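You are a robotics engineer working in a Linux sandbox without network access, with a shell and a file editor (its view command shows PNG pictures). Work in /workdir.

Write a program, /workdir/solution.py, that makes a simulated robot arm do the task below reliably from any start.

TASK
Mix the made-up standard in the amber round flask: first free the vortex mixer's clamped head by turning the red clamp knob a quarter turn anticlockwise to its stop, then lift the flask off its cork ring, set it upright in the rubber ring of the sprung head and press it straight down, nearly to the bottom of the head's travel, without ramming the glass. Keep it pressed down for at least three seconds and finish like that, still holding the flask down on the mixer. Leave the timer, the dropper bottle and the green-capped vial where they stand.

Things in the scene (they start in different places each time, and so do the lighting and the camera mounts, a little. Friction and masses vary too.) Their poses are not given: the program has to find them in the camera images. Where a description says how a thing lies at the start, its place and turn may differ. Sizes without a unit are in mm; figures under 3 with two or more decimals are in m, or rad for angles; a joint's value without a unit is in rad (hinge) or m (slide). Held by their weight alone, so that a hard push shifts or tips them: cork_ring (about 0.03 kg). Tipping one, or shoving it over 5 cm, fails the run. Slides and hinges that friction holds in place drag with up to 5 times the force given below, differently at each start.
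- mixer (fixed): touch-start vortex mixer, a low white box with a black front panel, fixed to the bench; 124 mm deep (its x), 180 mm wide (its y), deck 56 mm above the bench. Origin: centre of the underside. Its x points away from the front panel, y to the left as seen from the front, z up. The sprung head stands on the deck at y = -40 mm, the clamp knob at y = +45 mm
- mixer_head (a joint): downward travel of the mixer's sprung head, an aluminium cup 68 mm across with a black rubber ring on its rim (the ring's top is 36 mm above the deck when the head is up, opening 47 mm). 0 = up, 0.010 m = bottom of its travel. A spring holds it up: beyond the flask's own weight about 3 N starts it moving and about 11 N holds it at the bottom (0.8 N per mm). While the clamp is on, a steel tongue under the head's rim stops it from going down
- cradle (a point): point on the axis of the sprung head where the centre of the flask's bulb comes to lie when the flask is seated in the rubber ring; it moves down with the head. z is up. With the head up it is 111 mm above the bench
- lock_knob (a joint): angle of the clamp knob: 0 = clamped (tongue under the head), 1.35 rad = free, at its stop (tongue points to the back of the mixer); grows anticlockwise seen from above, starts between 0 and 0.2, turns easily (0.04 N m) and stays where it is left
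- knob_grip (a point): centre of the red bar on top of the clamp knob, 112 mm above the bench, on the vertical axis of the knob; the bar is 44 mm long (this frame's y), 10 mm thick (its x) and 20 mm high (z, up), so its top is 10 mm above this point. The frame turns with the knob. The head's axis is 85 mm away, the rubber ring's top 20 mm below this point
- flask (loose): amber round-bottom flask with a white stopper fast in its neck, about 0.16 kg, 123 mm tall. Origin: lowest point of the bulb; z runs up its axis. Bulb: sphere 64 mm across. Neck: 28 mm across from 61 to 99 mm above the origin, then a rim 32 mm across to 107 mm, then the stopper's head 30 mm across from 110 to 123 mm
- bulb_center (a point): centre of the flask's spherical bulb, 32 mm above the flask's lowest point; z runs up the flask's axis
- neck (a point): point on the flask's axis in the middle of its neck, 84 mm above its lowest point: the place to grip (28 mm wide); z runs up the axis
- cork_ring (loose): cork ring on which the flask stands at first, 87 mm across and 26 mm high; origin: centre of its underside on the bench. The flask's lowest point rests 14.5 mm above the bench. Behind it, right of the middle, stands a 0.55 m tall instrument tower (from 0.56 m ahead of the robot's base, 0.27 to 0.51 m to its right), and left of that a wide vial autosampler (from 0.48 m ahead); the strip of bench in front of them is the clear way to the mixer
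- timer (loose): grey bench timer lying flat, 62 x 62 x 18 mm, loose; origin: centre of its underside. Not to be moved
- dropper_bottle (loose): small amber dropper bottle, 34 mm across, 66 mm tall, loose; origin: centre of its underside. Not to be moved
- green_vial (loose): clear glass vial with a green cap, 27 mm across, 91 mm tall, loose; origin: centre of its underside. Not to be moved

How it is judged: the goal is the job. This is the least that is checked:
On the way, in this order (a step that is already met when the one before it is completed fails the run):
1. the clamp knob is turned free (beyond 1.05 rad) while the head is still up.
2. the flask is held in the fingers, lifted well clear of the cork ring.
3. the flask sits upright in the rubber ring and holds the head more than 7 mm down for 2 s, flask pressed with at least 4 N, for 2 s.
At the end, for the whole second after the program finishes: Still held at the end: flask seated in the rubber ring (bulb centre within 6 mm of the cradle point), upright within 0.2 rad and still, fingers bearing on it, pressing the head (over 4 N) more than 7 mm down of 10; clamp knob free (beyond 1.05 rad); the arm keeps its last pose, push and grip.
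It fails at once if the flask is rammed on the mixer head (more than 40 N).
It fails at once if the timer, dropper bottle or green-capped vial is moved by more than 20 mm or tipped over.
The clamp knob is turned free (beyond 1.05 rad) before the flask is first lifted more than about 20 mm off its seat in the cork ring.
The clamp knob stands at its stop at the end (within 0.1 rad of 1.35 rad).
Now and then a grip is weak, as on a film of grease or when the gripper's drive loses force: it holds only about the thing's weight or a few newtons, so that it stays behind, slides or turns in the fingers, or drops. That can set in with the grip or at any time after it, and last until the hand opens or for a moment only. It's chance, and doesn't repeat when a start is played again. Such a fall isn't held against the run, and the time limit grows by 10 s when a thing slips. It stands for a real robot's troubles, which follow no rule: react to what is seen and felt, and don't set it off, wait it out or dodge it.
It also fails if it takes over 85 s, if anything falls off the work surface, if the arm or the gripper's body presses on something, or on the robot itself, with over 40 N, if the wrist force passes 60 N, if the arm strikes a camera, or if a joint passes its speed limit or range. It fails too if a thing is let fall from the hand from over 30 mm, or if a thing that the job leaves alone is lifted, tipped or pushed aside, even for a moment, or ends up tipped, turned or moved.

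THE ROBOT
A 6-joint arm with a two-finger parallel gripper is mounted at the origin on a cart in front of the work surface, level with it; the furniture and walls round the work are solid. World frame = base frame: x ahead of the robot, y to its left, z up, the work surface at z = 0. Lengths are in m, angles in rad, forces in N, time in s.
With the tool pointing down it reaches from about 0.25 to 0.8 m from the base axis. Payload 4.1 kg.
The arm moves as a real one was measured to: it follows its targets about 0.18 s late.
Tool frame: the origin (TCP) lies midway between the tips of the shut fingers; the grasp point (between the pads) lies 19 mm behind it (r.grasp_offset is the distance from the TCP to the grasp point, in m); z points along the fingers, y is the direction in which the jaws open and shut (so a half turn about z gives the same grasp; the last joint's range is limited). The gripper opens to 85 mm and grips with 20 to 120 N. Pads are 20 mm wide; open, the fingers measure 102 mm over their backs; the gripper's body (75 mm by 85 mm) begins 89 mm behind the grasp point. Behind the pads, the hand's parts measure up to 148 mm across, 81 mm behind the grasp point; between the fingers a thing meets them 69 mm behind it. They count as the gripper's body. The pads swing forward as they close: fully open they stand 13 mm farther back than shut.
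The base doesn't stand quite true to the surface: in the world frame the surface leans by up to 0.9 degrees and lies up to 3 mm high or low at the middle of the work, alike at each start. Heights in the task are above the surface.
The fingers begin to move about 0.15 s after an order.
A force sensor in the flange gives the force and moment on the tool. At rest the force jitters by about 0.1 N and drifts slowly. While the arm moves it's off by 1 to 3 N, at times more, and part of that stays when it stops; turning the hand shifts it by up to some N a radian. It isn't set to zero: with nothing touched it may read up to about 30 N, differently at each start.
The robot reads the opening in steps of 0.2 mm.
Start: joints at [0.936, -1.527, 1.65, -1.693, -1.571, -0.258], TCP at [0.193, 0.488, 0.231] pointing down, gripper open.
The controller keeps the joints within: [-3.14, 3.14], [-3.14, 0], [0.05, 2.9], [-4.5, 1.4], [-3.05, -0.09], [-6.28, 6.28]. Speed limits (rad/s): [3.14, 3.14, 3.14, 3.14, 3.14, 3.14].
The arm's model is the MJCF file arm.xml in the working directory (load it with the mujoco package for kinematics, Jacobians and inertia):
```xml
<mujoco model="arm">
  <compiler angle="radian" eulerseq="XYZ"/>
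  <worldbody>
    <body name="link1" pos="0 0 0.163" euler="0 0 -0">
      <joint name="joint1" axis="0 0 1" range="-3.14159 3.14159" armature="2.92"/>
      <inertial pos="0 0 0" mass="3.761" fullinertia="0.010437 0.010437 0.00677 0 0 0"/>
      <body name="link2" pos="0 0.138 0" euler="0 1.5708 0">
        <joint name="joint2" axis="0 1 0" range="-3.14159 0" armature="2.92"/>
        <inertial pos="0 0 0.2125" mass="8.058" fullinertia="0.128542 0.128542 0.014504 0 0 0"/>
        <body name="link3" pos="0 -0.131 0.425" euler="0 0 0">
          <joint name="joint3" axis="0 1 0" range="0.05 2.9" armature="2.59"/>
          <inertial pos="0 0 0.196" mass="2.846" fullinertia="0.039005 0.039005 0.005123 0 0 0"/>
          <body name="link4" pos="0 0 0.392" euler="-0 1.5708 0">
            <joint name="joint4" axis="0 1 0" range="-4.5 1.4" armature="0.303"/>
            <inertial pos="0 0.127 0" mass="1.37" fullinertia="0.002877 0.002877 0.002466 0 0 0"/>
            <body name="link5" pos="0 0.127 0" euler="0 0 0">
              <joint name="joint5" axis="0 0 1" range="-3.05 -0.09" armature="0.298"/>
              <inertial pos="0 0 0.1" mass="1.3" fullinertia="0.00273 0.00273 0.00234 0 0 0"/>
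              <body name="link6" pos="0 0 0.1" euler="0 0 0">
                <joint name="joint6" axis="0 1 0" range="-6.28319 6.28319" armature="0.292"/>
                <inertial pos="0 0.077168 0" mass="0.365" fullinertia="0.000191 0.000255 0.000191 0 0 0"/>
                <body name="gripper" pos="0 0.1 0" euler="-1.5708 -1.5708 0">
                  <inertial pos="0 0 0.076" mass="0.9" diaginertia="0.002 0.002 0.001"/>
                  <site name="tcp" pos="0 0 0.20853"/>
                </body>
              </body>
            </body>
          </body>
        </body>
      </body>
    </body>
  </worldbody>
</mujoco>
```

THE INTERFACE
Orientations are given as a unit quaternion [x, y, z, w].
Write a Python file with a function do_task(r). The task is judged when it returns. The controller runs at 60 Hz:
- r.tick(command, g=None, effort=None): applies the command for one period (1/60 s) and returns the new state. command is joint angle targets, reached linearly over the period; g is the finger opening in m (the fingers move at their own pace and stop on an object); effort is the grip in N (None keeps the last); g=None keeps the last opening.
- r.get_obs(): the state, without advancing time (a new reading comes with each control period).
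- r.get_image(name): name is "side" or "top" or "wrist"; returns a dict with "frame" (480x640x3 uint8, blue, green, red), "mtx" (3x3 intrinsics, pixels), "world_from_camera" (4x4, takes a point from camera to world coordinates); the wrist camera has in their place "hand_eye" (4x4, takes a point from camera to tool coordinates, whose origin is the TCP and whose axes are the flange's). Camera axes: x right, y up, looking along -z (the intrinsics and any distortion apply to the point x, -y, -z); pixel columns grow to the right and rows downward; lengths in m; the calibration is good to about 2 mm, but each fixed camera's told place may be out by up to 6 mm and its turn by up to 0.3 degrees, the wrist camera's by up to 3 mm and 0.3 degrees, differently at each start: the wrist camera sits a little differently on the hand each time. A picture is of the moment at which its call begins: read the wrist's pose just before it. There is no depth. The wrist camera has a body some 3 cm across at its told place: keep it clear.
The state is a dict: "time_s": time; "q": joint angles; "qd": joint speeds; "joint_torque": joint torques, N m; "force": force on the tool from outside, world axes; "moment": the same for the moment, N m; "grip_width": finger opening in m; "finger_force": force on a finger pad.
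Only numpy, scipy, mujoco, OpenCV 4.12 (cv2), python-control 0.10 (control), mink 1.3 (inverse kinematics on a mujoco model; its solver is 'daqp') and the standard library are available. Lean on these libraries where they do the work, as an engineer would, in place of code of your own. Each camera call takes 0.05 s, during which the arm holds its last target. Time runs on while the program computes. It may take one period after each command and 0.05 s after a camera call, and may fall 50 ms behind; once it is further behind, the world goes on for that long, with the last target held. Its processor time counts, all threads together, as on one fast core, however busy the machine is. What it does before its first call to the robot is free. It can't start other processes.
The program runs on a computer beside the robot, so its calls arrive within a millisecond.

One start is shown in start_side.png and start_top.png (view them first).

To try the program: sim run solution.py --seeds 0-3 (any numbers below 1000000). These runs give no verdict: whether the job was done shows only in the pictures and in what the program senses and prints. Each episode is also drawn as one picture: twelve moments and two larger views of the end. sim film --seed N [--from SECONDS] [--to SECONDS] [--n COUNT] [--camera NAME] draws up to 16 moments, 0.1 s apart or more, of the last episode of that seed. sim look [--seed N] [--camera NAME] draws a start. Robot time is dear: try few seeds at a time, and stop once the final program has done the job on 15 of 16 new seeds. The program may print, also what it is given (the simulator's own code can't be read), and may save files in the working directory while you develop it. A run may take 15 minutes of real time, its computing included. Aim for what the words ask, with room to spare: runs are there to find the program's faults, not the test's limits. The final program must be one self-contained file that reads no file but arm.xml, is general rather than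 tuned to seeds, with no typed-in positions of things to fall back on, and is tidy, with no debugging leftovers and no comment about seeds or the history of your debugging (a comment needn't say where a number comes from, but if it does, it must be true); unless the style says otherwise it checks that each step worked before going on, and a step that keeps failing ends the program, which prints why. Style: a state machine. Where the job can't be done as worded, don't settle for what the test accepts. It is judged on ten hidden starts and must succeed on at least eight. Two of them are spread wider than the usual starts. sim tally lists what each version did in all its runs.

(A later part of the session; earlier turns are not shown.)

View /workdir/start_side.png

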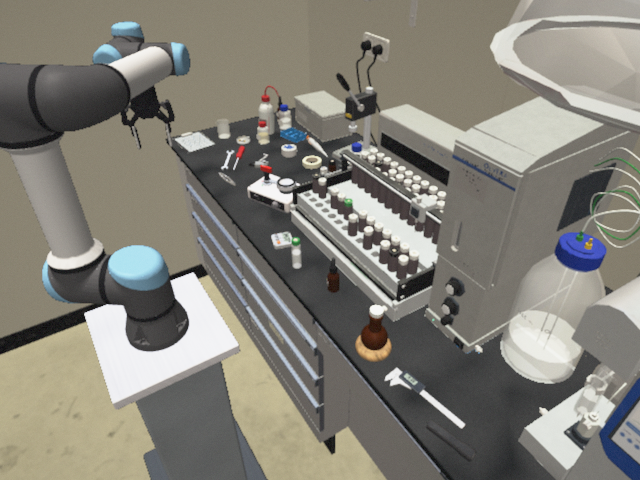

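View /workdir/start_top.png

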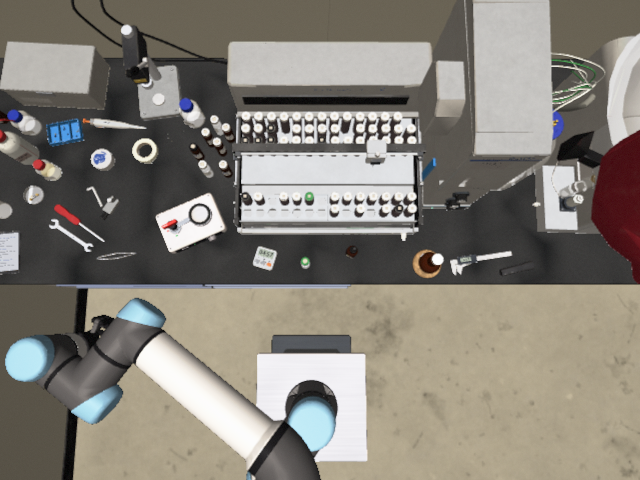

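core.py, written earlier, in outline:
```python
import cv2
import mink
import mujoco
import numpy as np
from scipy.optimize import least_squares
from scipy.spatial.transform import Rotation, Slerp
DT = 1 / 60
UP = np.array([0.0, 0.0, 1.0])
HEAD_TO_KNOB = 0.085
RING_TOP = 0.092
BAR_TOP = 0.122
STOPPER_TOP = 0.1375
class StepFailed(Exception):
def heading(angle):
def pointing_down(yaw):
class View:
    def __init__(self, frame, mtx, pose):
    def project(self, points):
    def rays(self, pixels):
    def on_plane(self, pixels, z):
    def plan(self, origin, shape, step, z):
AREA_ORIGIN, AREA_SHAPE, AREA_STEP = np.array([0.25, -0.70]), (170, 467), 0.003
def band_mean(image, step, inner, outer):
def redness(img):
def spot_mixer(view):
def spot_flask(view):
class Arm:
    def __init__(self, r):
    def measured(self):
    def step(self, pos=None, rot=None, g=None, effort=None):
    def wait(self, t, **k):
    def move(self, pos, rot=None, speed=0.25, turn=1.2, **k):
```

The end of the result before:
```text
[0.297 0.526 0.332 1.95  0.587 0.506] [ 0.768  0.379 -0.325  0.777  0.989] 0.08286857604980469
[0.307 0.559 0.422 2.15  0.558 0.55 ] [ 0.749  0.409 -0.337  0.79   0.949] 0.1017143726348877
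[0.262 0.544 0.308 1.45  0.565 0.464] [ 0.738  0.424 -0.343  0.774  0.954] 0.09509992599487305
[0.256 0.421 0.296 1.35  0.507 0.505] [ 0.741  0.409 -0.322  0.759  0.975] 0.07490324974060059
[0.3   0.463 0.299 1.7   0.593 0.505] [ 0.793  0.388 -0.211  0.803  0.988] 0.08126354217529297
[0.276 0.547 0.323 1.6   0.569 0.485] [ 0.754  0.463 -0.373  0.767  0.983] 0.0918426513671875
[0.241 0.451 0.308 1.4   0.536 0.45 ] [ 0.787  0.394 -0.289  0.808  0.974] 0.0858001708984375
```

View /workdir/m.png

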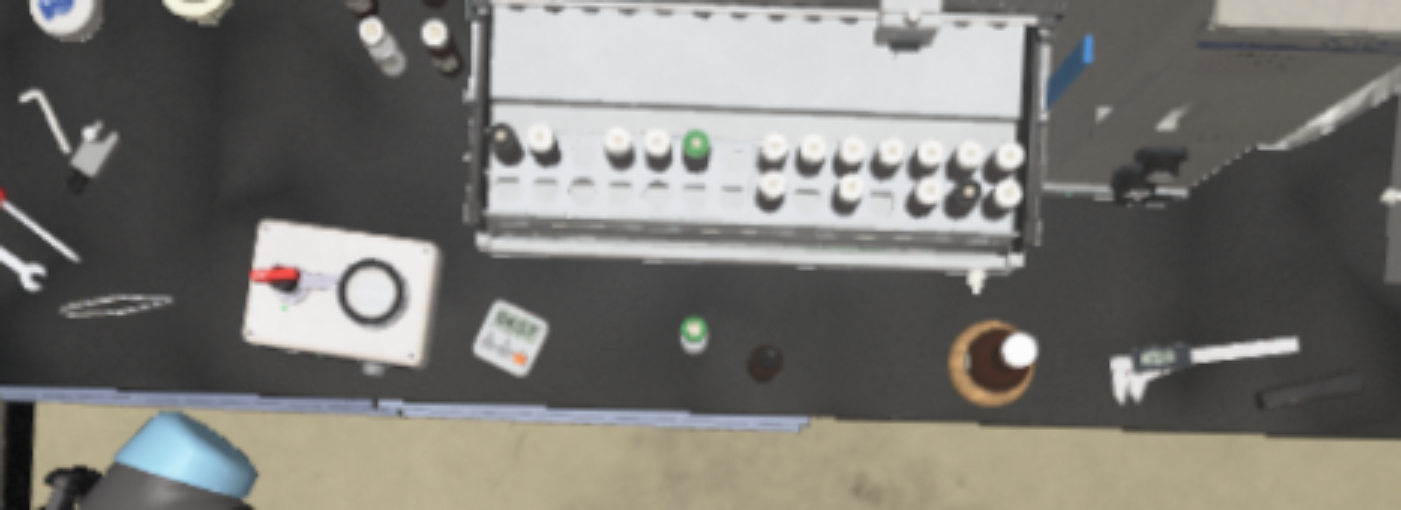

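```bash
cd /workdir; cat > p1.py <<'E'
import sys; sys.path.insert(0,'/workdir')
from core import *
import pickle
def do_task(r):
    a=Arm(r); V=[]
    top=a.look('top'); m=spot_mixer(top); f=spot_flask(top); print(m,f)
    head=np.r_[m[1],0]; knob=head+heading(m[2])*.085; mid=(head+knob)/2
    for c,yaw,z in [(mid,m[2],.19),(mid,m[2]+np.pi/2,.19),(knob,m[2]+np.pi/2,.15),(knob,m[2],.15)]:
        a.move(c+UP*z,pointing_down(yaw)); a.wait(.5); V.append(a.look())
    a.move(a.pos*[1,1,0]+UP*.24)
    a.move(np.array([.4,0,.26]),pointing_down(2.3))
    fl=np.r_[f[1],0]
    for yaw,z in [(np.pi/2,.22),(np.pi,.22),(np.pi,.17)]:
        a.move(fl+UP*z,pointing_down(yaw)); a.wait(.5); V.append(a.look())
    V.append(a.look('side'))
    pickle.dump((m,f,V,np.array(a.log)),open('d/v_%d.pkl'%(m[1][0]*1000),'wb'))
E
sim run p1.py --seeds 5; python - <<'E'
from core import *
import pickle,glob
m,f,V,L=pickle.load(open(glob.glob('d/v_*')[0],'rb'))
I=[v.frame for v in V]+[V[0].frame*0]
cv2.imwrite('m.png',np.vstack([np.hstack(I[i:i+3]) for i in (0,3,6)]))
E
```

View /workdir/m.png

```text
seed 5: ran (20.38 s)
  peaks (forces smoothed over 0.04 s; joint_speed as a share of its limit): {'wrist_N': 1.06, 'joint_speed': 0.46}
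  printed:
    (np.float32(0.29940134), array([0.577, 0.335]), np.float64(1.6500000000000001), np.float32(0.57468545), np.float32(0.520983)) (np.float32(0.75566494), array([ 0.49 , -0.385]), np.float32(0.76250005), np.float32(0.99103594))
seed 5 drawn, picture: /workdir/pics/film_2_5.png
1 run
```

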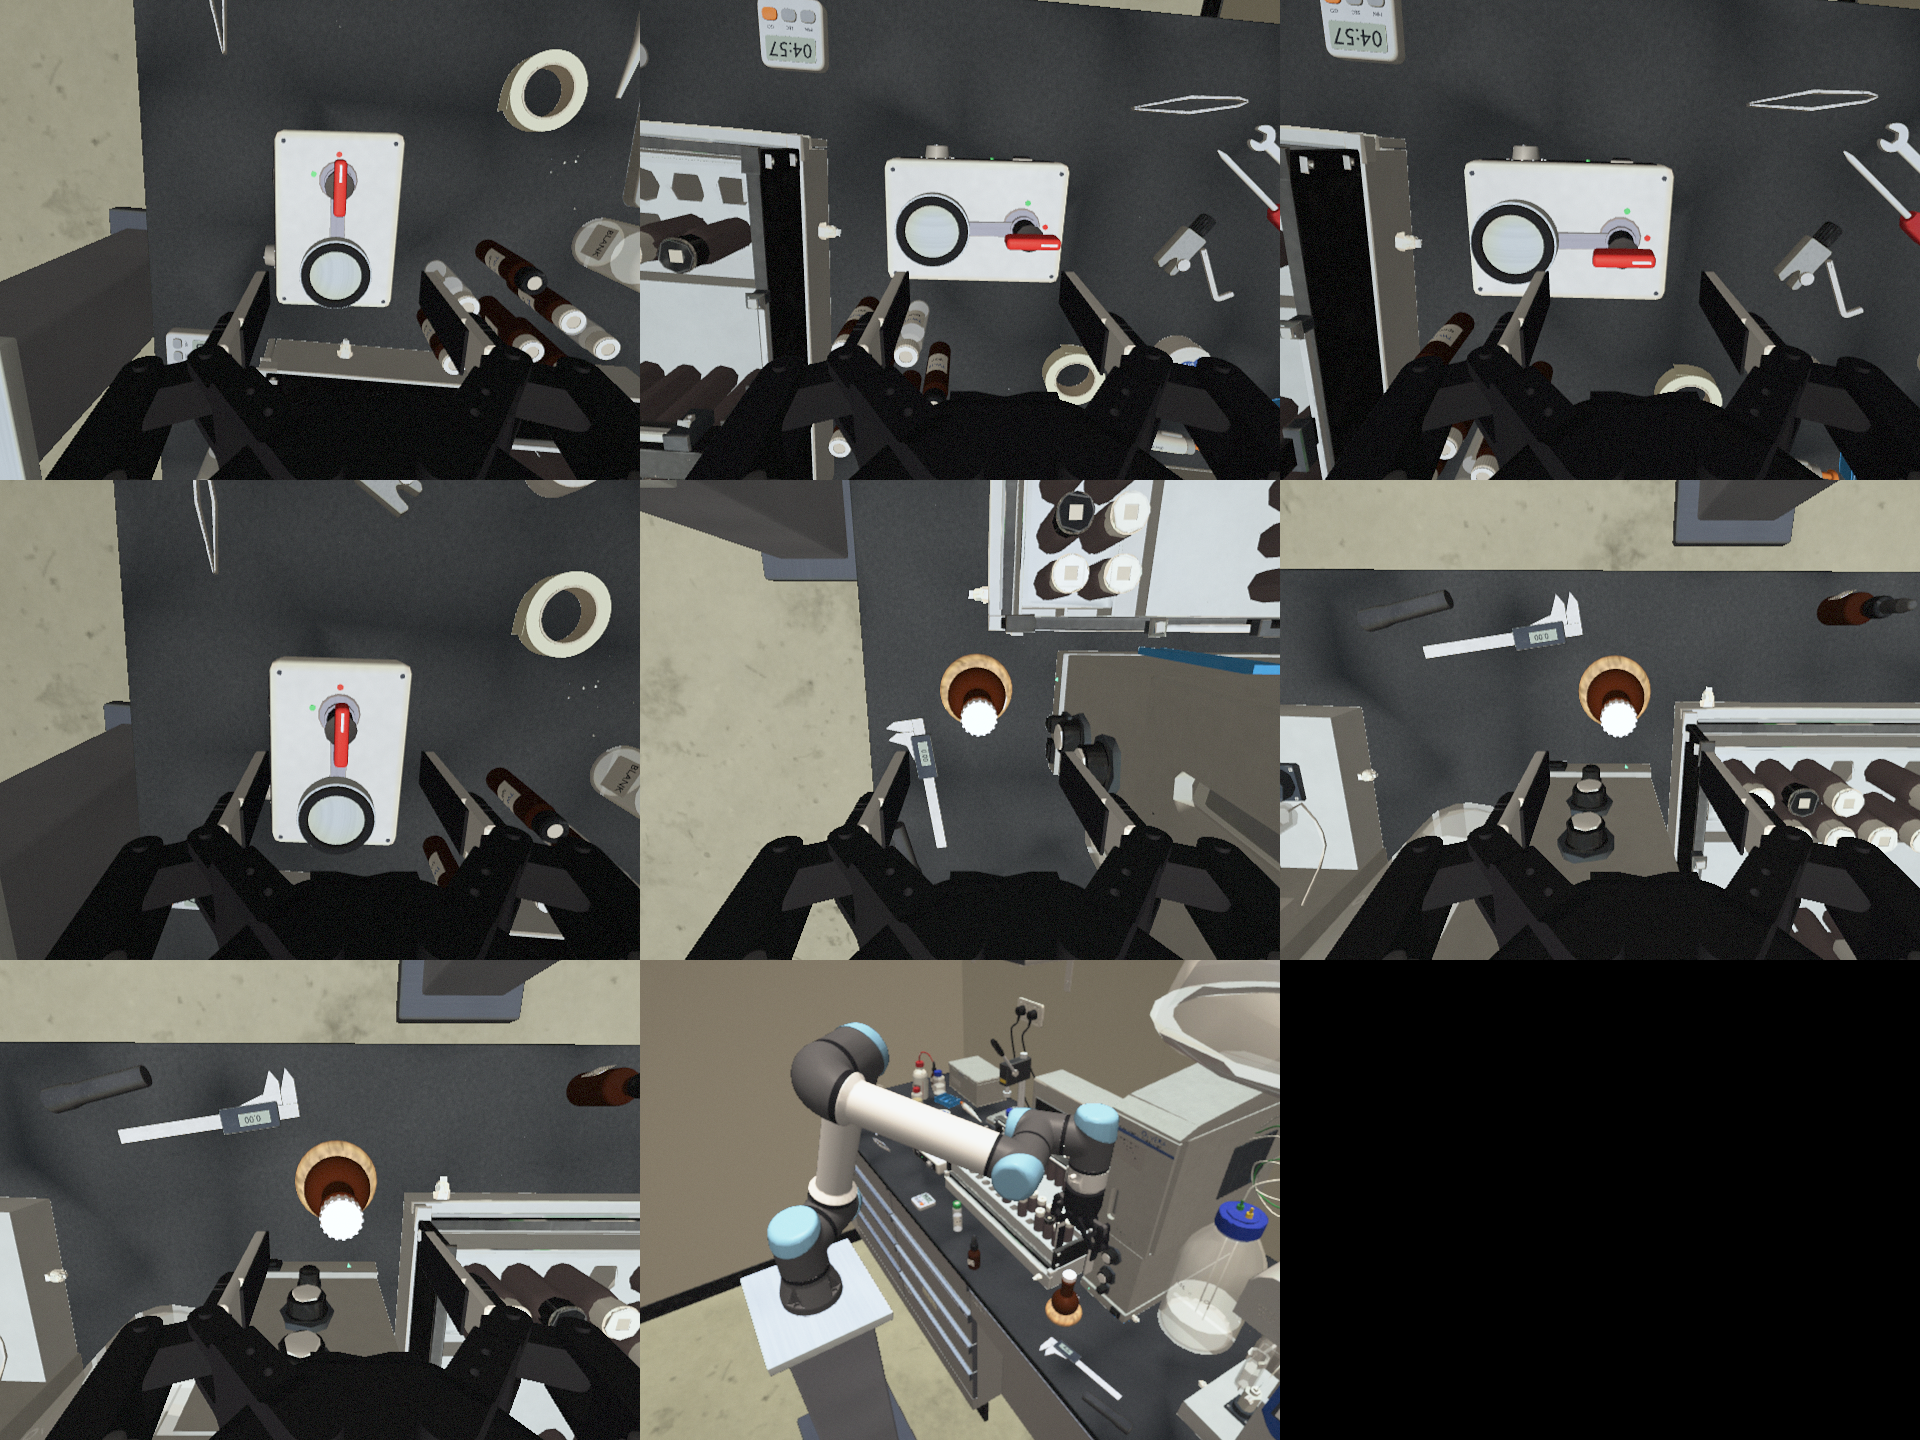

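```bash
cd /workdir; python - <<'E'
from core import *
import pickle,glob
m,f,V,L=pickle.load(open(glob.glob('d/v_*')[0],'rb'))
c=lambda i,x,y,w=180:cv2.resize(V[i].frame[y:y+w,x:x+w],(720,720),interpolation=cv2.INTER_CUBIC)
cv2.imwrite('m.png',np.vstack([np.hstack([c(3,250,200),c(2,200,170)]),np.hstack([c(6,270,170,130),c(1,250,140)])]))
np.set_printoptions(precision=4,suppress=True,linewidth=200)
print(L[::20,[0,1,2,3,4,5,6,7,8,9,12]])
E
```

View /workdir/m.png

```text
[[  0.0667   0.1932   0.4882   0.2311   0.1932   0.4882   0.2311   3.6449 -19.6054  -3.5636   0.8112]
 [  0.4      0.2025   0.4854   0.2301   0.1954   0.4875   0.2309   3.7142 -19.5725  -3.5741   0.82  ]
 [  0.7333   0.2477   0.4723   0.2252   0.2206   0.4803   0.2282   2.0893 -20.0761  -3.7158   0.8152]
 [  1.0667   0.3297   0.4484   0.2164   0.2844   0.4622   0.2214   0.9293 -19.3872  -3.0042   0.8184]
 [  1.4      0.4275   0.4199   0.2058   0.3761   0.4359   0.2116   3.8529 -21.4975  -4.0926   0.7921]
 [  1.7333   0.5123   0.3952   0.1966   0.4699   0.4084   0.2015   3.1245 -21.1868  -3.4702   0.7555]
 [  2.0667   0.5616   0.3809   0.1913   0.5389   0.3878   0.1938   4.719  -20.378   -2.9687   0.7406]
 [  2.4      0.5736   0.3774   0.19     0.5693   0.3786   0.1904   2.661  -21.6545  -3.3211   0.7214]
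 [  2.7333   0.5736   0.3774   0.19     0.5735   0.3774   0.19     2.5961 -20.9359  -3.6748   0.7291]
 [  3.1167   0.5736   0.3774   0.19     0.5736   0.3774   0.19     2.5244 -20.8573  -3.8811   0.7066]
 [  3.45     0.5736   0.3774   0.19     0.5736   0.3774   0.19     1.9164 -21.1644  -4.1946   0.677 ]
 [  3.7833   0.5736   0.3774   0.19     0.5736   0.3774   0.19     2.3673 -21.7309  -4.046    0.5565]
 [  4.1167   0.5736   0.3774   0.19     0.5736   0.3774   0.19     1.4837 -21.7571  -3.6149   0.2144]
 [  4.45     0.5736   0.3774   0.19     0.5736   0.3774   0.19     2.4969 -21.6974  -2.7736  -0.1996]
 [  4.7833   0.5736   0.3774   0.19     0.5736   0.3774   0.19     2.2504 -24.4824  -3.9267  -0.4536]
 [  5.1167   0.5736   0.3774   0.19     0.5736   0.3774   0.19     2.731  -23.3231  -3.4417  -0.5245]
 [  5.45     0.5736   0.3774   0.19     0.5736   0.3774   0.19     3.1312 -23.8604  -3.4556  -0.5174]
 [  5.8333   0.5714   0.4058   0.1631   0.5733   0.3856   0.1824   2.5796 -25.6404  -1.7401  -0.5537]
 [  6.1667   0.5703   0.4197   0.15     0.5704   0.4164   0.153    3.0336 -24.0903  -3.943   -0.5424]
 [  6.5      0.5703   0.4197   0.15     0.5703   0.4196   0.1501   3.4339 -23.9359  -3.6641  -0.5177]
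 [  6.8833   0.5703   0.4197   0.15     0.5703   0.4197   0.15     3.1259 -24.138   -3.9865  -0.5264]
 [  7.2167   0.5703   0.4197   0.15     0.5703   0.4197   0.15     2.5001 -24.779   -3.4191  -0.4404]
 [  7.55     0.5703   0.4197   0.15     0.5703   0.4197   0.15     1.3616 -23.6567  -3.4651  -0.0905]
 [  7.8833   0.5703   0.4197   0.15     0.5703   0.4197   0.15     3.3732 -22.4103  -3.1297   0.3324]
 [  8.2167   0.5703   0.4197   0.15     0.5703   0.4197   0.15     2.5718 -21.7001  -4.9064   0.636 ]
 [  8.55     0.5703   0.4197   0.15     0.5703   0.4197   0.15     3.5177 -20.1187  -3.449    0.7177]
 [  8.8833   0.5703   0.4197   0.15     0.5703   0.4197   0.15     2.9553 -20.778   -3.0453   0.727 ]
 [  9.2667   0.5703   0.4197   0.1571   0.5702   0.4197   0.1503   3.1482 -20.5608  -3.2092   0.7268]
 [  9.6      0.5703   0.4197   0.2282   0.5706   0.4199   0.1908   3.1968 -21.7674  -3.0147   0.7344]
 [  9.9333   0.57     0.4191   0.24     0.5705   0.4198   0.2369   3.2669 -20.5209  -4.0849   0.737 ]
 [ 10.2667   0.5632   0.4022   0.2408   0.5678   0.4135   0.2401   3.0492 -20.1941  -4.7786   0.705 ]
 [ 10.6      0.5428   0.352    0.2432   0.5548   0.3811   0.2419   2.6101 -19.5137  -3.8455   0.6869]
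 [ 10.9333   0.51     0.2712   0.2471   0.5286   0.3151   0.2454   2.2345 -20.065   -3.6406   0.65  ]
 [ 11.2667   0.4716   0.1764   0.2516   0.4928   0.2257   0.2499   2.1666 -18.866   -4.6198   0.5423]
 [ 11.6      0.4363   0.0894   0.2557   0.4551   0.1328   0.2542   2.4217 -19.8846  -3.2929   0.4559]
 [ 11.9333   0.4117   0.0289   0.2586   0.4241   0.0576   0.2575   2.8954 -22.6697  -3.6665   0.3784]
 [ 12.2667   0.4011   0.0028   0.2599   0.4059   0.0139   0.2595   2.7185 -21.5174  -2.9902   0.2916]
 [ 12.6      0.4     -0.0002   0.26     0.4004   0.0009   0.26     2.0399 -21.9905  -3.2519   0.2825]
 [ 12.9333   0.4036  -0.0153   0.2584   0.4011  -0.0046   0.2596   2.6033 -21.6529  -4.155    0.2971]
 [ 13.2667   0.4162  -0.0693   0.2528   0.4091  -0.0375   0.2562   1.0915 -20.6445  -5.2354   0.3601]
 [ 13.6      0.4368  -0.1576   0.2436   0.4263  -0.1089   0.2489   1.5373 -19.2476  -3.5516   0.4399]
 [ 13.9333   0.4599  -0.2563   0.2334   0.4488  -0.2043   0.2392   4.2221 -20.9678  -2.9925   0.5738]
 [ 14.2667   0.4786  -0.3362   0.2251   0.4699  -0.2964   0.2296   3.224  -20.3344  -4.5765   0.6651]
 [ 14.6      0.4883  -0.3778   0.2207   0.4841  -0.3591   0.2228   3.4159 -21.1101  -4.049    0.7233]
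 [ 14.9333   0.49    -0.385    0.22     0.4894  -0.3826   0.2202   2.491  -20.7439  -3.541    0.7299]
 [ 15.2667   0.49    -0.385    0.22     0.49    -0.3849   0.22     2.314  -19.8882  -3.828    0.7227]
 [ 15.65     0.49    -0.385    0.22     0.49    -0.385    0.22     2.5985 -20.0099  -3.87     0.717 ]
 [ 15.9833   0.49    -0.385    0.22     0.49    -0.385    0.22     2.449  -20.7089  -3.4326   0.7221]
 [ 16.3167   0.49    -0.385    0.22     0.49    -0.385    0.22     2.6876 -21.2049  -3.6129   0.5497]
 [ 16.65     0.49    -0.385    0.22     0.49    -0.385    0.22     0.9843 -21.3923  -3.2761   0.1808]
 [ 16.9833   0.49    -0.385    0.22     0.49    -0.385    0.22     3.4837 -23.6266  -3.068   -0.209 ]
 [ 17.3167   0.49    -0.385    0.22     0.49    -0.385    0.22     1.971  -23.6239  -3.1988  -0.417 ]
 [ 17.65     0.49    -0.385    0.22     0.49    -0.385    0.22     2.2114 -23.7424  -4.5647  -0.4718]
 [ 18.0333   0.49    -0.385    0.2196   0.49    -0.385    0.22     2.5281 -23.8511  -4.451   -0.4709]
 [ 18.3667   0.49    -0.385    0.1743   0.4902  -0.3852   0.1999   1.8458 -23.7714  -2.8549  -0.4781]
 [ 18.7      0.49    -0.385    0.17     0.49    -0.385    0.1715   2.819  -23.6714  -3.5875  -0.4791]]
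```

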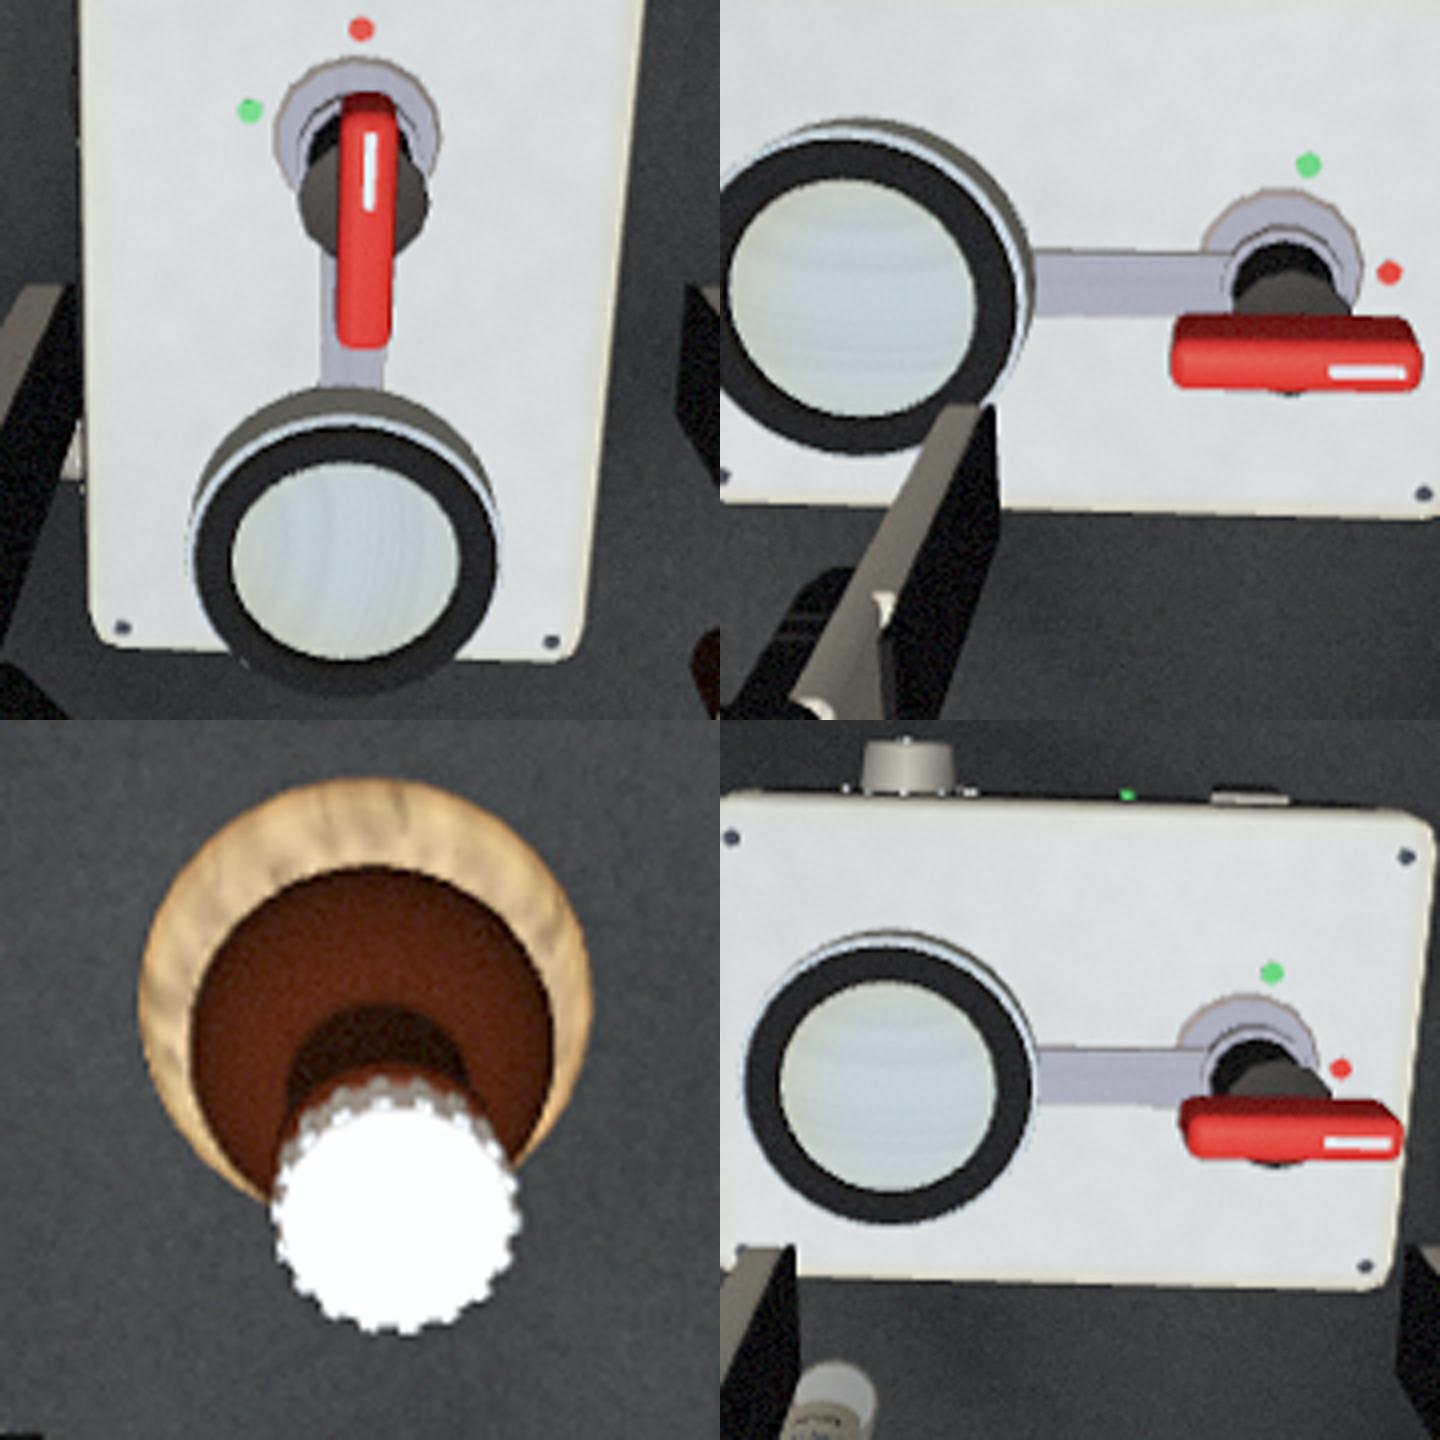

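```bash
cd /workdir; cat > vis.py <<'E'
from core import *
def fit_circle(view, image, centre, radius, normal, reach):
    """Circle along which `image` falls most steeply outward."""
    u = np.cross(normal, [0,1.,0]); u/=np.linalg.norm(u); v=np.cross(normal,u)
    angles = np.linspace(0, 2*np.pi, 90, endpoint=False)
    spokes = np.column_stack([np.cos(angles), np.sin(angles)])
    basis=np.array([u,v])
    for span in (reach, 0.003):
        radii = radius + np.arange(-span, span, 0.0002)
        px = view.project(centre + (spokes@basis)[:,None]*radii[:,None]).astype(np.float32)
        prof = cv2.remap(image, px[...,0], px[...,1], cv2.INTER_LINEAR)
        from scipy.ndimage import gaussian_filter1d
        fall = -gaussian_filter1d(prof, 3, axis=1, order=1, mode='nearest')
        k = fall.argmax(1); pts = spokes*radii[k,None]
        fit = least_squares(lambda p: (np.linalg.norm(pts-p[:2]*1e-3,axis=1)-radius)*1e3-p[2], np.zeros(3), loss='cauchy', f_scale=.4)
        centre = centre + fit.x[:2]@basis*1e-3
    return centre, radius+fit.x[2]*1e-3, np.mean(abs(fit.fun)<.7)
if __name__=='__main__':
    import pickle,glob
    np.set_printoptions(precision=4,suppress=True,linewidth=200)
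    m,f,V,L=pickle.load(open(glob.glob('d/v_*')[0],'rb'))
    for v in V[:4]:
        s=spot_mixer(v); c=np.r_[s[1],.092]
        print(np.hstack(s),fit_circle(v,v.frame.astype(np.float32).mean(2),c,.0235,UP,.007))
    for v in V[4:7]:
        s=spot_flask(v); I=v.frame.astype(np.float32)
        c=np.r_[s[1],.0465]; n=v.pos-c; n/=np.linalg.norm(n)
        print(np.hstack(s),fit_circle(v,I.min(2),np.r_[s[1],.1375],.015,UP,.007),fit_circle(v,-I[...,1],c,.032,n,.007))
    print(V[6].frame[215,320],V[6].frame[185,335],V[6].frame[150,335])
    print(L[540:600:2,[0,3,6]])
E
python vis.py
```

```text
[0.1617 0.577  0.341  1.65   0.4754 0.3401] (array([0.5757, 0.3415, 0.092 ]), np.float64(0.023539439293995826), np.float64(1.0))
[0.2876 0.571  0.338  1.65   0.5933 0.4848] (array([0.5712, 0.3377, 0.092 ]), np.float64(0.023665065942671128), np.float64(1.0))
[0.2382 0.571  0.338  1.65   0.4426 0.5381] (array([0.5707, 0.3389, 0.092 ]), np.float64(0.023498426176222623), np.float64(1.0))
[0.1355 0.574  0.344  1.6    0.4183 0.324 ] (array([0.5754, 0.343 , 0.092 ]), np.float64(0.02331204970660704), np.float64(1.0))
[ 0.6269  0.493  -0.382   0.6416  0.9771] (array([ 0.4912, -0.3808,  0.1375]), np.float64(0.015214588634232898), np.float64(0.7222222222222222)) (array([ 0.4922, -0.3816,  0.0464]), np.float64(0.03150537443117666), np.float64(0.8))
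[ 0.6354  0.487  -0.385   0.6468  0.9823] (array([ 0.4863, -0.384 ,  0.1375]), np.float64(0.015444633934349217), np.float64(0.6666666666666666)) (array([ 0.4881, -0.3841,  0.0468]), np.float64(0.03144410604444748), np.float64(0.8))
[ 0.6242  0.487  -0.385   0.6343  0.9841] (array([ 0.4864, -0.3841,  0.1375]), np.float64(0.015276085380112934), np.float64(0.7222222222222222)) (array([ 0.4881, -0.384 ,  0.0468]), np.float64(0.031408848747190354), np.float64(0.8))
[19 39 86] [125 169 198] [83 81 76]
[[ 9.2667  0.1571  0.1503]
 [ 9.3     0.1618  0.1508]
 [ 9.3333  0.1678  0.1519]
 [ 9.3667  0.1748  0.1538]
 [ 9.4     0.1825  0.1565]
 [ 9.4333  0.1908  0.1602]
 [ 9.4667  0.1992  0.1648]
 [ 9.5     0.2075  0.1703]
 [ 9.5333  0.2152  0.1766]
 [ 9.5667  0.2222  0.1835]
 [ 9.6     0.2282  0.1908]
 [ 9.6333  0.2329  0.1981]
 [ 9.6667  0.2364  0.2053]
 [ 9.7     0.2386  0.212 ]
 [ 9.7333  0.2397  0.2181]
 [ 9.7667  0.24    0.2234]
 [ 9.8     0.24    0.2278]
 [ 9.8333  0.24    0.2312]
 [ 9.8667  0.24    0.2338]
 [ 9.9     0.24    0.2356]
 [ 9.9333  0.24    0.2369]
 [ 9.9667  0.2401  0.2378]
 [10.      0.2401  0.2385]
 [10.0333  0.2401  0.2389]
 [10.0667  0.2402  0.2393]
 [10.1     0.2403  0.2395]
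 [10.1333  0.2403  0.2397]
 [10.1667  0.2404  0.2398]
 [10.2     0.2406  0.2399]
 [10.2333  0.2407  0.24  ]]
```

```bash
cd /workdir; cat > solution.py <<'E'
"""Free the vortex mixer's clamp, then press the round flask down on its sprung head.

The overhead camera finds the mixer and the flask roughly, the wrist camera measures them, and
touch settles the heights. The job is a state machine: each state checks its own result and
returns the state that comes next.
"""
import cv2
import mink
import mujoco
import numpy as np
from scipy.ndimage import gaussian_filter1d
from scipy.optimize import least_squares
from scipy.spatial.transform import Rotation

DT = 1 / 60
UP = np.array([0.0, 0.0, 1.0])

# Sizes of the things (m, rad). The mixer's heights are above the bench.
RING_TOP = 0.092
RING_RADIUS = 0.0235
CRADLE_HEIGHT = 0.111
HEAD_TO_KNOB = 0.085
BAR_TOP = 0.122
BAR_HALF = np.array([0.022, 0.005])
KNOB_STOP = 1.35
BULB_RADIUS = 0.032
BULB_IN_CORK = 0.0465
BULB_TO_TOP = 0.091
STOPPER_RADIUS = 0.015
NECK_WIDTH = 0.028

# How the job is done.
LOOK_HEIGHT = 0.19
CARRY_HEIGHT = 0.215
LANE_X = 0.42               # keeps the bulb in front of the autosampler, which begins at 0.48
FLASK_YAW = np.pi           # wrist camera on the side away from the tower
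OPEN = 0.085
KNOB_OPENING = 0.035
FEEL_OPENING = 0.036        # passes the flask's rim but not its bulb
BULB_TO_TCP = 0.0290        # puts the pads on the neck, between the bulb and the rim
KNOB_EFFORT = 40
FLASK_EFFORT = 60
PRESS_DEPTH = 0.009
HOLD_TIME = 4.0


class Failure(Exception):
    """A step went wrong in a way that the program cannot mend."""


def unit(v):
    return v / np.linalg.norm(v, axis=-1, keepdims=True)


def heading(angle):
    return np.array([np.cos(angle), np.sin(angle), 0.0])


def at_height(point, z):
    return np.array([point[0], point[1], z])


def hand_rotation(yaw, axis=UP):
    """Tool orientation with the fingers pointing against `axis` and the camera towards `yaw`."""
    y = unit(np.cross(heading(yaw), axis))
    return np.column_stack([np.cross(axis, y), y, -axis])


# ---------------------------------------------------------------- vision

class View:
    """A picture together with the place it was taken from."""

    def __init__(self, frame, mtx, mount, base=np.eye(4)):
        self.frame, self.mtx, self.mount, self.base = frame, mtx, mount, base
        pose = base @ mount
        self.pos, self.rot = pose[:3, 3], pose[:3, :3] * [1, -1, -1]

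    def corrected(self, error):
        """The same picture with the camera's mount shifted by error[:3] and turned by error[3:]."""
        mount = self.mount.copy()
        mount[:3, 3] += error[:3]
        mount[:3, :3] = Rotation.from_rotvec(error[3:]).as_matrix() @ mount[:3, :3]
        return View(self.frame, self.mtx, mount, self.base)

    def project(self, points):
        p = (points - self.pos) @ self.rot @ self.mtx.T
        return p[..., :2] / p[..., 2:]

    def plan(self, corner, shape, step):
        """The picture as it falls on a level grid; rows run along x and columns along y."""
        grid = np.column_stack([[0, step, 0], [step, 0, 0], corner - self.pos])
        return cv2.warpPerspective(self.frame, self.mtx @ self.rot.T @ grid, shape[::-1],
                                   flags=cv2.INTER_LINEAR | cv2.WARP_INVERSE_MAP).astype(np.float32)


class Area:
    """A level rectangle in which round patterns are searched for."""
    STEP = 0.003

    def __init__(self, view, low, high):
        self.view, self.low = view, np.array(low[:2])
        self.shape = tuple(int(n) for n in (np.array(high[:2]) - self.low) / self.STEP)

    def plan(self, z):
        return self.view.plan(at_height(self.low, z), self.shape, self.STEP)

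    def band(self, image, inner, outer):
        """Mean of `image` over an annulus round each cell."""
        n = int(outer / self.STEP) + 1
        radius = np.hypot(*np.mgrid[-n:n + 1, -n:n + 1]) * self.STEP
        kernel = ((radius >= inner) & (radius <= outer)).astype(np.float32)
        return cv2.filter2D(image.astype(np.float32), -1, kernel / kernel.sum())

    def peak(self, score, z):
        cell = np.unravel_index(score.argmax(), score.shape)
        return float(score[cell]), at_height(self.low + np.array(cell) * self.STEP, z)


def redness(image):
    b, g, r = cv2.split(image)
    return np.clip((r - np.maximum(g, b)) / (r + 30), 0, 1)


def spot_mixer(area):
    """A dark ring on white with something red beside it: score, ring centre, bearing of the knob."""
    light = area.plan(RING_TOP).min(axis=2) / 255
    ring = (np.minimum(area.band(light, 0, 0.018), area.band(light, 0.038, 0.048))
            - area.band(light, 0.024, 0.031)).clip(0, 1)
    red = area.band(redness(area.plan(BAR_TOP)), 0, 0.009)
    found = []
    for bearing in np.arange(-np.pi / 2, 3 * np.pi / 2, 0.05):
        dx, dy, _ = heading(bearing) * HEAD_TO_KNOB / area.STEP
        beside = cv2.warpAffine(red, np.float32([[1, 0, -dy], [0, 1, -dx]]), red.shape[::-1])
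        found.append((*area.peak(ring * beside, RING_TOP), bearing))
    return max(found, key=lambda f: f[0])


def spot_flask(area):
    """A cork annulus with a white cap above it: score and bulb centre."""
    b, g, r = cv2.split(area.plan(0.022))
    cork = (r > 1.35 * b) & (r > 1.1 * g) & (g > 0.55 * r) & (r > 70)
    ring = area.band(cork, 0.033, 0.042) - area.band(cork, 0.050, 0.060) - area.band(cork, 0, 0.020)
    cap = area.band(area.plan(BULB_IN_CORK + BULB_TO_TOP).min(axis=2) / 255, 0, 0.012)
    return area.peak(ring.clip(0, 1) * cap, BULB_IN_CORK)


def fit_circle(view, image, centre, radius, normal, reach):
    """Centre of the circle near `centre` across which `image` falls outward, and the share of
    its outline that was seen."""
    u = unit(np.cross(normal, [0, 1, 0]))
    plane = np.array([u, np.cross(normal, u)])
    angles = np.linspace(0, 2 * np.pi, 90, endpoint=False)
    spokes = np.column_stack([np.cos(angles), np.sin(angles)])
    for span in (reach, reach / 2, 0.0025):
        radii = radius + np.arange(-span, span, 0.0002)
        pixels = view.project(centre + (spokes @ plane)[:, None] * radii[:, None]).astype(np.float32)
        profiles = cv2.remap(image, pixels, None, cv2.INTER_LINEAR)
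        slope = gaussian_filter1d(profiles, 3, axis=1, order=1, mode="nearest")
        edge_mm = 1e3 * spokes * radii[slope.argmin(axis=1), None]
        fit = least_squares(lambda p: np.linalg.norm(edge_mm - p[:2], axis=1) - 1e3 * radius - p[2],
                            np.zeros(3), loss="cauchy", f_scale=0.4)
        centre = centre + 1e-3 * fit.x[:2] @ plane
    return centre, np.mean(np.abs(fit.fun) < 0.7) * (abs(fit.x[2]) < 2)


def measure_ring(view, guess, reach):
    return fit_circle(view, view.frame.astype(np.float32).mean(axis=2), guess, RING_RADIUS, UP, reach)


def measure_bulb(view, guess, reach):
    b, g, r = cv2.split(view.frame.astype(np.float32))
    amber = (r - g) / (r + g + 10)
    return fit_circle(view, amber, guess, BULB_RADIUS, unit(view.pos - guess), reach)


def measure_stopper(view, guess, reach):
    white = (view.frame.min(axis=2).astype(np.float32) / 255) ** 3
    return fit_circle(view, white, guess, STOPPER_RADIUS, UP, reach)


def measure_bar(view, guess):
    """Centre of the red bar's top and the bearing of its length (modulo pi), or None."""
    step, size = 0.0003, 240
    corner = guess - [step * size / 2, step * size / 2, 0]
    red = redness(view.plan(corner, (size, size), step))
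    mask = (red > 0.5 * np.percentile(red, 97)).astype(np.uint8)
    outlines, _ = cv2.findContours(mask, cv2.RETR_EXTERNAL, cv2.CHAIN_APPROX_NONE)
    if not outlines:
        return None
    points = 1e3 * step * max(outlines, key=cv2.contourArea)[:, 0, ::-1]
    along = np.linalg.svd(points - points.mean(axis=0), full_matrices=False)[2][0]

    def distance_mm(p):
        local = (points - p[:2]) @ np.array([[np.cos(p[2]), -np.sin(p[2])], [np.sin(p[2]), np.cos(p[2])]])
        return (np.abs(local) - p[3:]).max(axis=1)

    start = np.r_[points.mean(axis=0), np.arctan2(along[1], along[0]), 1e3 * BAR_HALF]
    fit = least_squares(distance_mm, start, loss="cauchy", f_scale=0.4)
    if np.any(np.abs(1e-3 * fit.x[3:] - BAR_HALF) > [0.006, 0.0025]):
        return None
    return corner + np.r_[1e-3 * fit.x[:2], 0], fit.x[2]


def triangulate(views, sightings):
    """The point that lies on the ray from each view through its sighting."""
    rays = [unit(point - view.pos) for view, point in zip(views, sightings)]
    across = [np.eye(3) - np.outer(ray, ray) for ray in rays]
    return np.linalg.solve(sum(across), sum(a @ view.pos for a, view in zip(across, views)))


def calibrate(views, sightings):
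    """One point seen with the hand turned different ways gives both the point and the error in
    the wrist camera's mount. Also returns the worst misfit in pixels."""
    pixels = [view.project(point) for view, point in zip(views, sightings)]
    mount_spread = np.array([0.002] * 3 + [0.003] * 3)
    pixel_noise = 0.15

    def misfit(p):
        seen = [view.corrected(p[3:]).project(p[:3]) - px for view, px in zip(views, pixels)]
        return np.r_[np.ravel(seen) / pixel_noise, p[3:] / mount_spread]

    fit = least_squares(misfit, np.r_[np.mean(sightings, axis=0), np.zeros(6)], x_scale=1e-3)
    return fit.x[:3], fit.x[3:], np.abs(fit.fun[:-6]).max() * pixel_noise


# ---------------------------------------------------------------- the arm

class Arm:
    """Cartesian control of the tool; `pos` and `rot` are the commanded pose."""

    def __init__(self, robot):
        model = mujoco.MjModel.from_xml_path("arm.xml")
        self.actual, self.ik = mink.Configuration(model), mink.Configuration(model)
        self.limits = [mink.ConfigurationLimit(model)]
        self.task = mink.FrameTask("tcp", "site", position_cost=1.0, orientation_cost=0.3)
        self.robot = robot
        self.obs = robot.get_obs()
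        self.ik.update(self.obs["q"])
        pose = self.pose()
        self.pos, self.rot = pose[:3, 3], pose[:3, :3]
        self.opening, self.effort = OPEN, None
        self.mount_error = np.zeros(6)

    def pose(self):
        """The measured tool pose."""
        self.actual.update(self.obs["q"])
        return self.actual.get_transform_frame_to_world("tcp", "site").as_matrix()

    def step(self):
        self.task.set_target(mink.SE3.from_rotation_and_translation(mink.SO3.from_matrix(self.rot), self.pos))
        for _ in range(2):
            velocity = mink.solve_ik(self.ik, [self.task], DT, "daqp", damping=1e-6, limits=self.limits)
            self.ik.integrate_inplace(velocity, DT)
        self.obs = self.robot.tick(self.ik.q, self.opening, self.effort)

    def wait(self, seconds):
        """Stand still; returns the mean force."""
        forces = []
        for _ in range(round(seconds / DT)):
            self.step()
            forces.append(self.obs["force"])
        return np.mean(forces, axis=0)

    def rest(self):
        """Let the arm catch up with its target; returns the force at rest."""
        self.wait(0.4)
        return self.wait(0.15)

    def move(self, *points, rot=None, speed=0.35, turn_rate=1.5, stop=None):
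        """Glide past `points`, rounding the corners. Returns False if `stop()` cut the move short."""
        origin, first = self.pos, self.rot
        legs = np.diff([origin, *points], axis=0)
        lengths = np.linalg.norm(legs, axis=1)
        spans = np.maximum(1.5 * lengths / speed, 2.2 * np.sqrt(lengths)).clip(0.2)
        starts = np.r_[0, np.cumsum(spans[:-1] - 0.5 * np.minimum(spans[:-1], spans[1:]))]
        end = starts[-1] + spans[-1]
        turn = Rotation.from_matrix((first if rot is None else rot) @ first.T).as_rotvec()
        ticks = int(max(end, 1.5 * np.linalg.norm(turn) / turn_rate) / DT) + 1
        for s in np.arange(1, ticks + 1) / ticks:
            self.pos = origin + ease((s * end - starts) / spans) @ legs
            self.rot = Rotation.from_rotvec(ease(s) * turn).as_matrix() @ first
            self.step()
            if stop and stop():
                return False
        return True

    def set_fingers(self, opening, effort=None):
        """Work the fingers until they stand still; returns their opening."""
        self.opening, self.effort = opening, effort
        self.wait(0.3)
        for _ in range(20):
            before = self.obs["grip_width"]
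            self.wait(0.1)
            if abs(self.obs["grip_width"] - before) < 0.0003:
                break
        return self.obs["grip_width"]

    def feel(self, direction, distance, speed, threshold):
        """Creep along `direction` until something pushes back. Returns the TCP at the touch, or None."""
        zero = self.rest()
        for _ in range(int(distance / speed / DT)):
            self.pos = self.pos + direction * speed * DT
            self.step()
            if (zero - self.obs["force"]) @ direction > threshold:
                self.pos = self.pose()[:3, 3]
                return self.pos
        return None

    def look(self, camera="wrist"):
        self.obs = self.robot.get_obs()
        pose, image = self.pose(), self.robot.get_image(camera)
        if camera == "wrist":
            return View(image["frame"], image["mtx"], image["hand_eye"], pose).corrected(self.mount_error)
        return View(image["frame"], image["mtx"], image["world_from_camera"])

    def look_from(self, *points, rot=None):
        self.move(*points, rot=rot)
        self.wait(0.35)
        return self.look()


def ease(s):
    s = np.clip(s, 0, 1)
    return s ** 3 * (10 - 15 * s + 6 * s * s)

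E
cp solution.py lib.py
cat > rec.py <<'E'
import pickle, numpy as np, os, time
class Rec:
    def __init__(s,r): s.r=r; s.L=[]; s.I=[]; s.grasp_offset=r.grasp_offset; s.notes=[]
    def get_obs(s): return s.r.get_obs()
    def tick(s,c,g=None,e=None):
        o=s.r.tick(c,g,e); s.L.append(np.r_[o['time_s'],c,o['q'],o['force'],o['moment'],o['grip_width'],o['finger_force'],g]); return o
    def get_image(s,n):
        o=s.r.get_obs(); im=s.r.get_image(n); s.I.append((o['time_s'],n,o['q'],im)); return im
    def save(s):
        name='d/r_%d.pkl'%(abs(s.I[0][3]['mtx'][0,0]*1e4+s.I[0][3]['world_from_camera'][0,3]*1e6)%100000)
        pickle.dump((np.array(s.L),s.I),open(name,'wb')); print(name)
def load(name):
    import mujoco, lib
    L,I=pickle.load(open(name,'rb'))
    m=mujoco.MjModel.from_xml_path('arm.xml');d=mujoco.MjData(m)
    def fk(q):
        d.qpos[:]=q;mujoco.mj_kinematics(m,d);T=np.eye(4);T[:3,3]=d.site_xpos[0];T[:3,:3]=d.site_xmat[0].reshape(3,3);return T
    C=np.array([fk(l[1:7]) for l in L]);A=np.array([fk(l[7:13]) for l in L])
    D=dict(t=L[:,0],c=C[:,:3,3],p=A[:,:3,3],yc=np.unwrap(np.arctan2(C[:,1,0],C[:,0,0])),y=np.unwrap(np.arctan2(A[:,1,0],A[:,0,0])),F=L[:,13:16],M=L[:,16:19],w=L[:,19],ff=L[:,20],g=L[:,21])
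    V=[]
    for t,n,q,im in I:
        v=lib.View(im['frame'],im['mtx'],im['hand_eye'],fk(q)) if n=='wrist' else lib.View(im['frame'],im['mtx'],im['world_from_camera'])
        v.t=t;V.append(v)
    return D,V
E
cat > p2.py <<'E'
import sys; sys.path.insert(0,'/workdir')
from lib import *
from rec import Rec
def do_task(r):
    r=Rec(r)
    try: go(r)
    finally: r.save()
def go(r):
    np.set_printoptions(precision=4,suppress=True,linewidth=200)
    a=Arm(r); P=lambda *x:print('%.1f'%a.obs['time_s'],*x)
    A=Area(a.look('top'),(.25,-.7),(.76,.7))
    s,head,b=spot_mixer(A); s2,bulb=spot_flask(A); P(s,head,b,s2,bulb)
    V=[];S=[]
    for off,yaw in [(0.07,b+1.8),(-0.01,b+1.8),(0,b)]:
        v=a.look_from(at_height(head+off*heading(b)-.02*heading(yaw)*(yaw!=b),LOOK_HEIGHT),rot=hand_rotation(yaw))
        s,c,b2=spot_mixer(Area(v,head-.13,head+.13)); c,q=measure_ring(v,c,.007); P(s,c,q); V.append(v);S.append(c)
    head,err,mis=calibrate(V,S); P(head,err,mis); a.mount_error=err
    v=V[-1].corrected(err)
    knob,ang=measure_bar(v,head+heading(b2)*.085+UP*.03); d=knob-head; b=np.arctan2(d[1],d[0])
    ka=(ang-b+1)%np.pi-1; P(knob,np.hypot(*d[:2]),b,ka)
    a.opening=KNOB_OPENING
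    a.move(knob+UP*.03,knob-UP*.014,rot=hand_rotation(b+ka)); a.rest()
    P(a.set_fingers(0,KNOB_EFFORT))
    a.move(a.pos,rot=hand_rotation(b+1.39),turn_rate=.9); a.rest(); P(a.obs['grip_width'])
    a.set_fingers(KNOB_OPENING)
    v=a.look_from(at_height(knob,LOOK_HEIGHT)); k2,ang=measure_bar(v,knob); P(k2,(ang-b+1)%np.pi-1)
    a.opening=OPEN
    V=[a.look_from([LANE_X,head[1],CARRY_HEIGHT],[LANE_X,bulb[1]+.08,CARRY_HEIGHT],rot=hand_rotation(FLASK_YAW)),a.look_from(at_height(bulb,.17))]
    B=[];T=[]
    for v in V:
        s,c=spot_flask(Area(v,bulb-.1,bulb+.1))
        x,q=measure_bulb(v,c,.007); y,q2=measure_stopper(v,c+UP*BULB_TO_TOP,.007); P(s,x,q,y,q2); B.append(x);T.append(y)
    bulb=triangulate(V,B); top=triangulate(V,T); P(bulb,top,top-bulb)
    a.set_fingers(FEEL_OPENING,20)
    a.move(bulb+UP*.034,speed=.12); a.look()
    t=a.feel(-UP,.016,.005,3.0); P(t,t-bulb); a.rest()
    a.move(t+UP*.003); a.rest(); P(a.set_fingers(0,FLASK_EFFORT)); P(a.rest()); a.look()
    a.look_from(at_height(a.pos,CARRY_HEIGHT)); P(a.rest())
    a.look_from([LANE_X,bulb[1],CARRY_HEIGHT],[LANE_X,head[1],CARRY_HEIGHT],at_height(head,CARRY_HEIGHT))
    a.look_from(head+UP*(.019+.029+.008))
    t=a.feel(-UP,.025,.004,17.); P(t,t-head); a.rest(); a.look()
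    a.move(t+UP*.001); a.wait(1.5); P(a.rest()); a.look('side')
E
sim run p2.py --seeds 1
```

```text
seed 1: ran (41.02 s)
  peaks (forces smoothed over 0.04 s; joint_speed as a share of its limit): {'wrist_N': 15.94, 'joint_speed': 0.66}
  printed:
    0.0 0.3091849982738495 [0.559 0.422 0.092] 2.179203673205107 0.7355355620384216 [ 0.409  -0.337   0.0465]
    3.2 0.14371581375598907 [0.5643 0.4151 0.092 ] 1.0
    4.2 0.12253472208976746 [0.5648 0.4142 0.092 ] 1.0
    6.4 0.10756035149097443 [0.561  0.4148 0.092 ] 1.0
    6.4 [0.5631 0.4158 0.0882] [ 0.0007  0.0018  0.     -0.0014  0.0004  0.0005] 0.024203535141623433
    6.4 [0.5172 0.4875 0.1182] 0.08514682192543102 2.140010396041445 0.057338390779866355
    8.4 0.00696
    11.2 0.00696
    12.7 [0.5167 0.4873 0.1182] 1.3476504765557449
    17.5 0.19747425615787506 [ 0.4115 -0.344   0.0472] 0.6444444444444445 [ 0.4106 -0.3438  0.1375] 0.6777777777777778
    17.5 0.06795735657215118 [ 0.4125 -0.3443  0.0461] 0.5888888888888889 [ 0.4103 -0.3445  0.1375] 0.6444444444444445
    17.5 [ 0.412  -0.3443  0.0467] [ 0.4112 -0.3445  0.1353] [-0.0008 -0.0002  0.0886]
    22.5 [ 0.412  -0.3443  0.0691] [ 0.0001 -0.0001  0.0224]
    24.2 0.028072
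    24.8 [ 2.2616 -7.9035 -5.2348]
    26.6 [ 2.4037 -8.3375 -9.6264]
    36.8 [0.5637 0.416  0.1286] [0.0006 0.0002 0.0404]
    39.7 [ 0.4393 -9.9532  2.5015]
    d/r_66428.pkl
seed 1 drawn, picture: /workdir/pics/film_3_1.png
1 run
```

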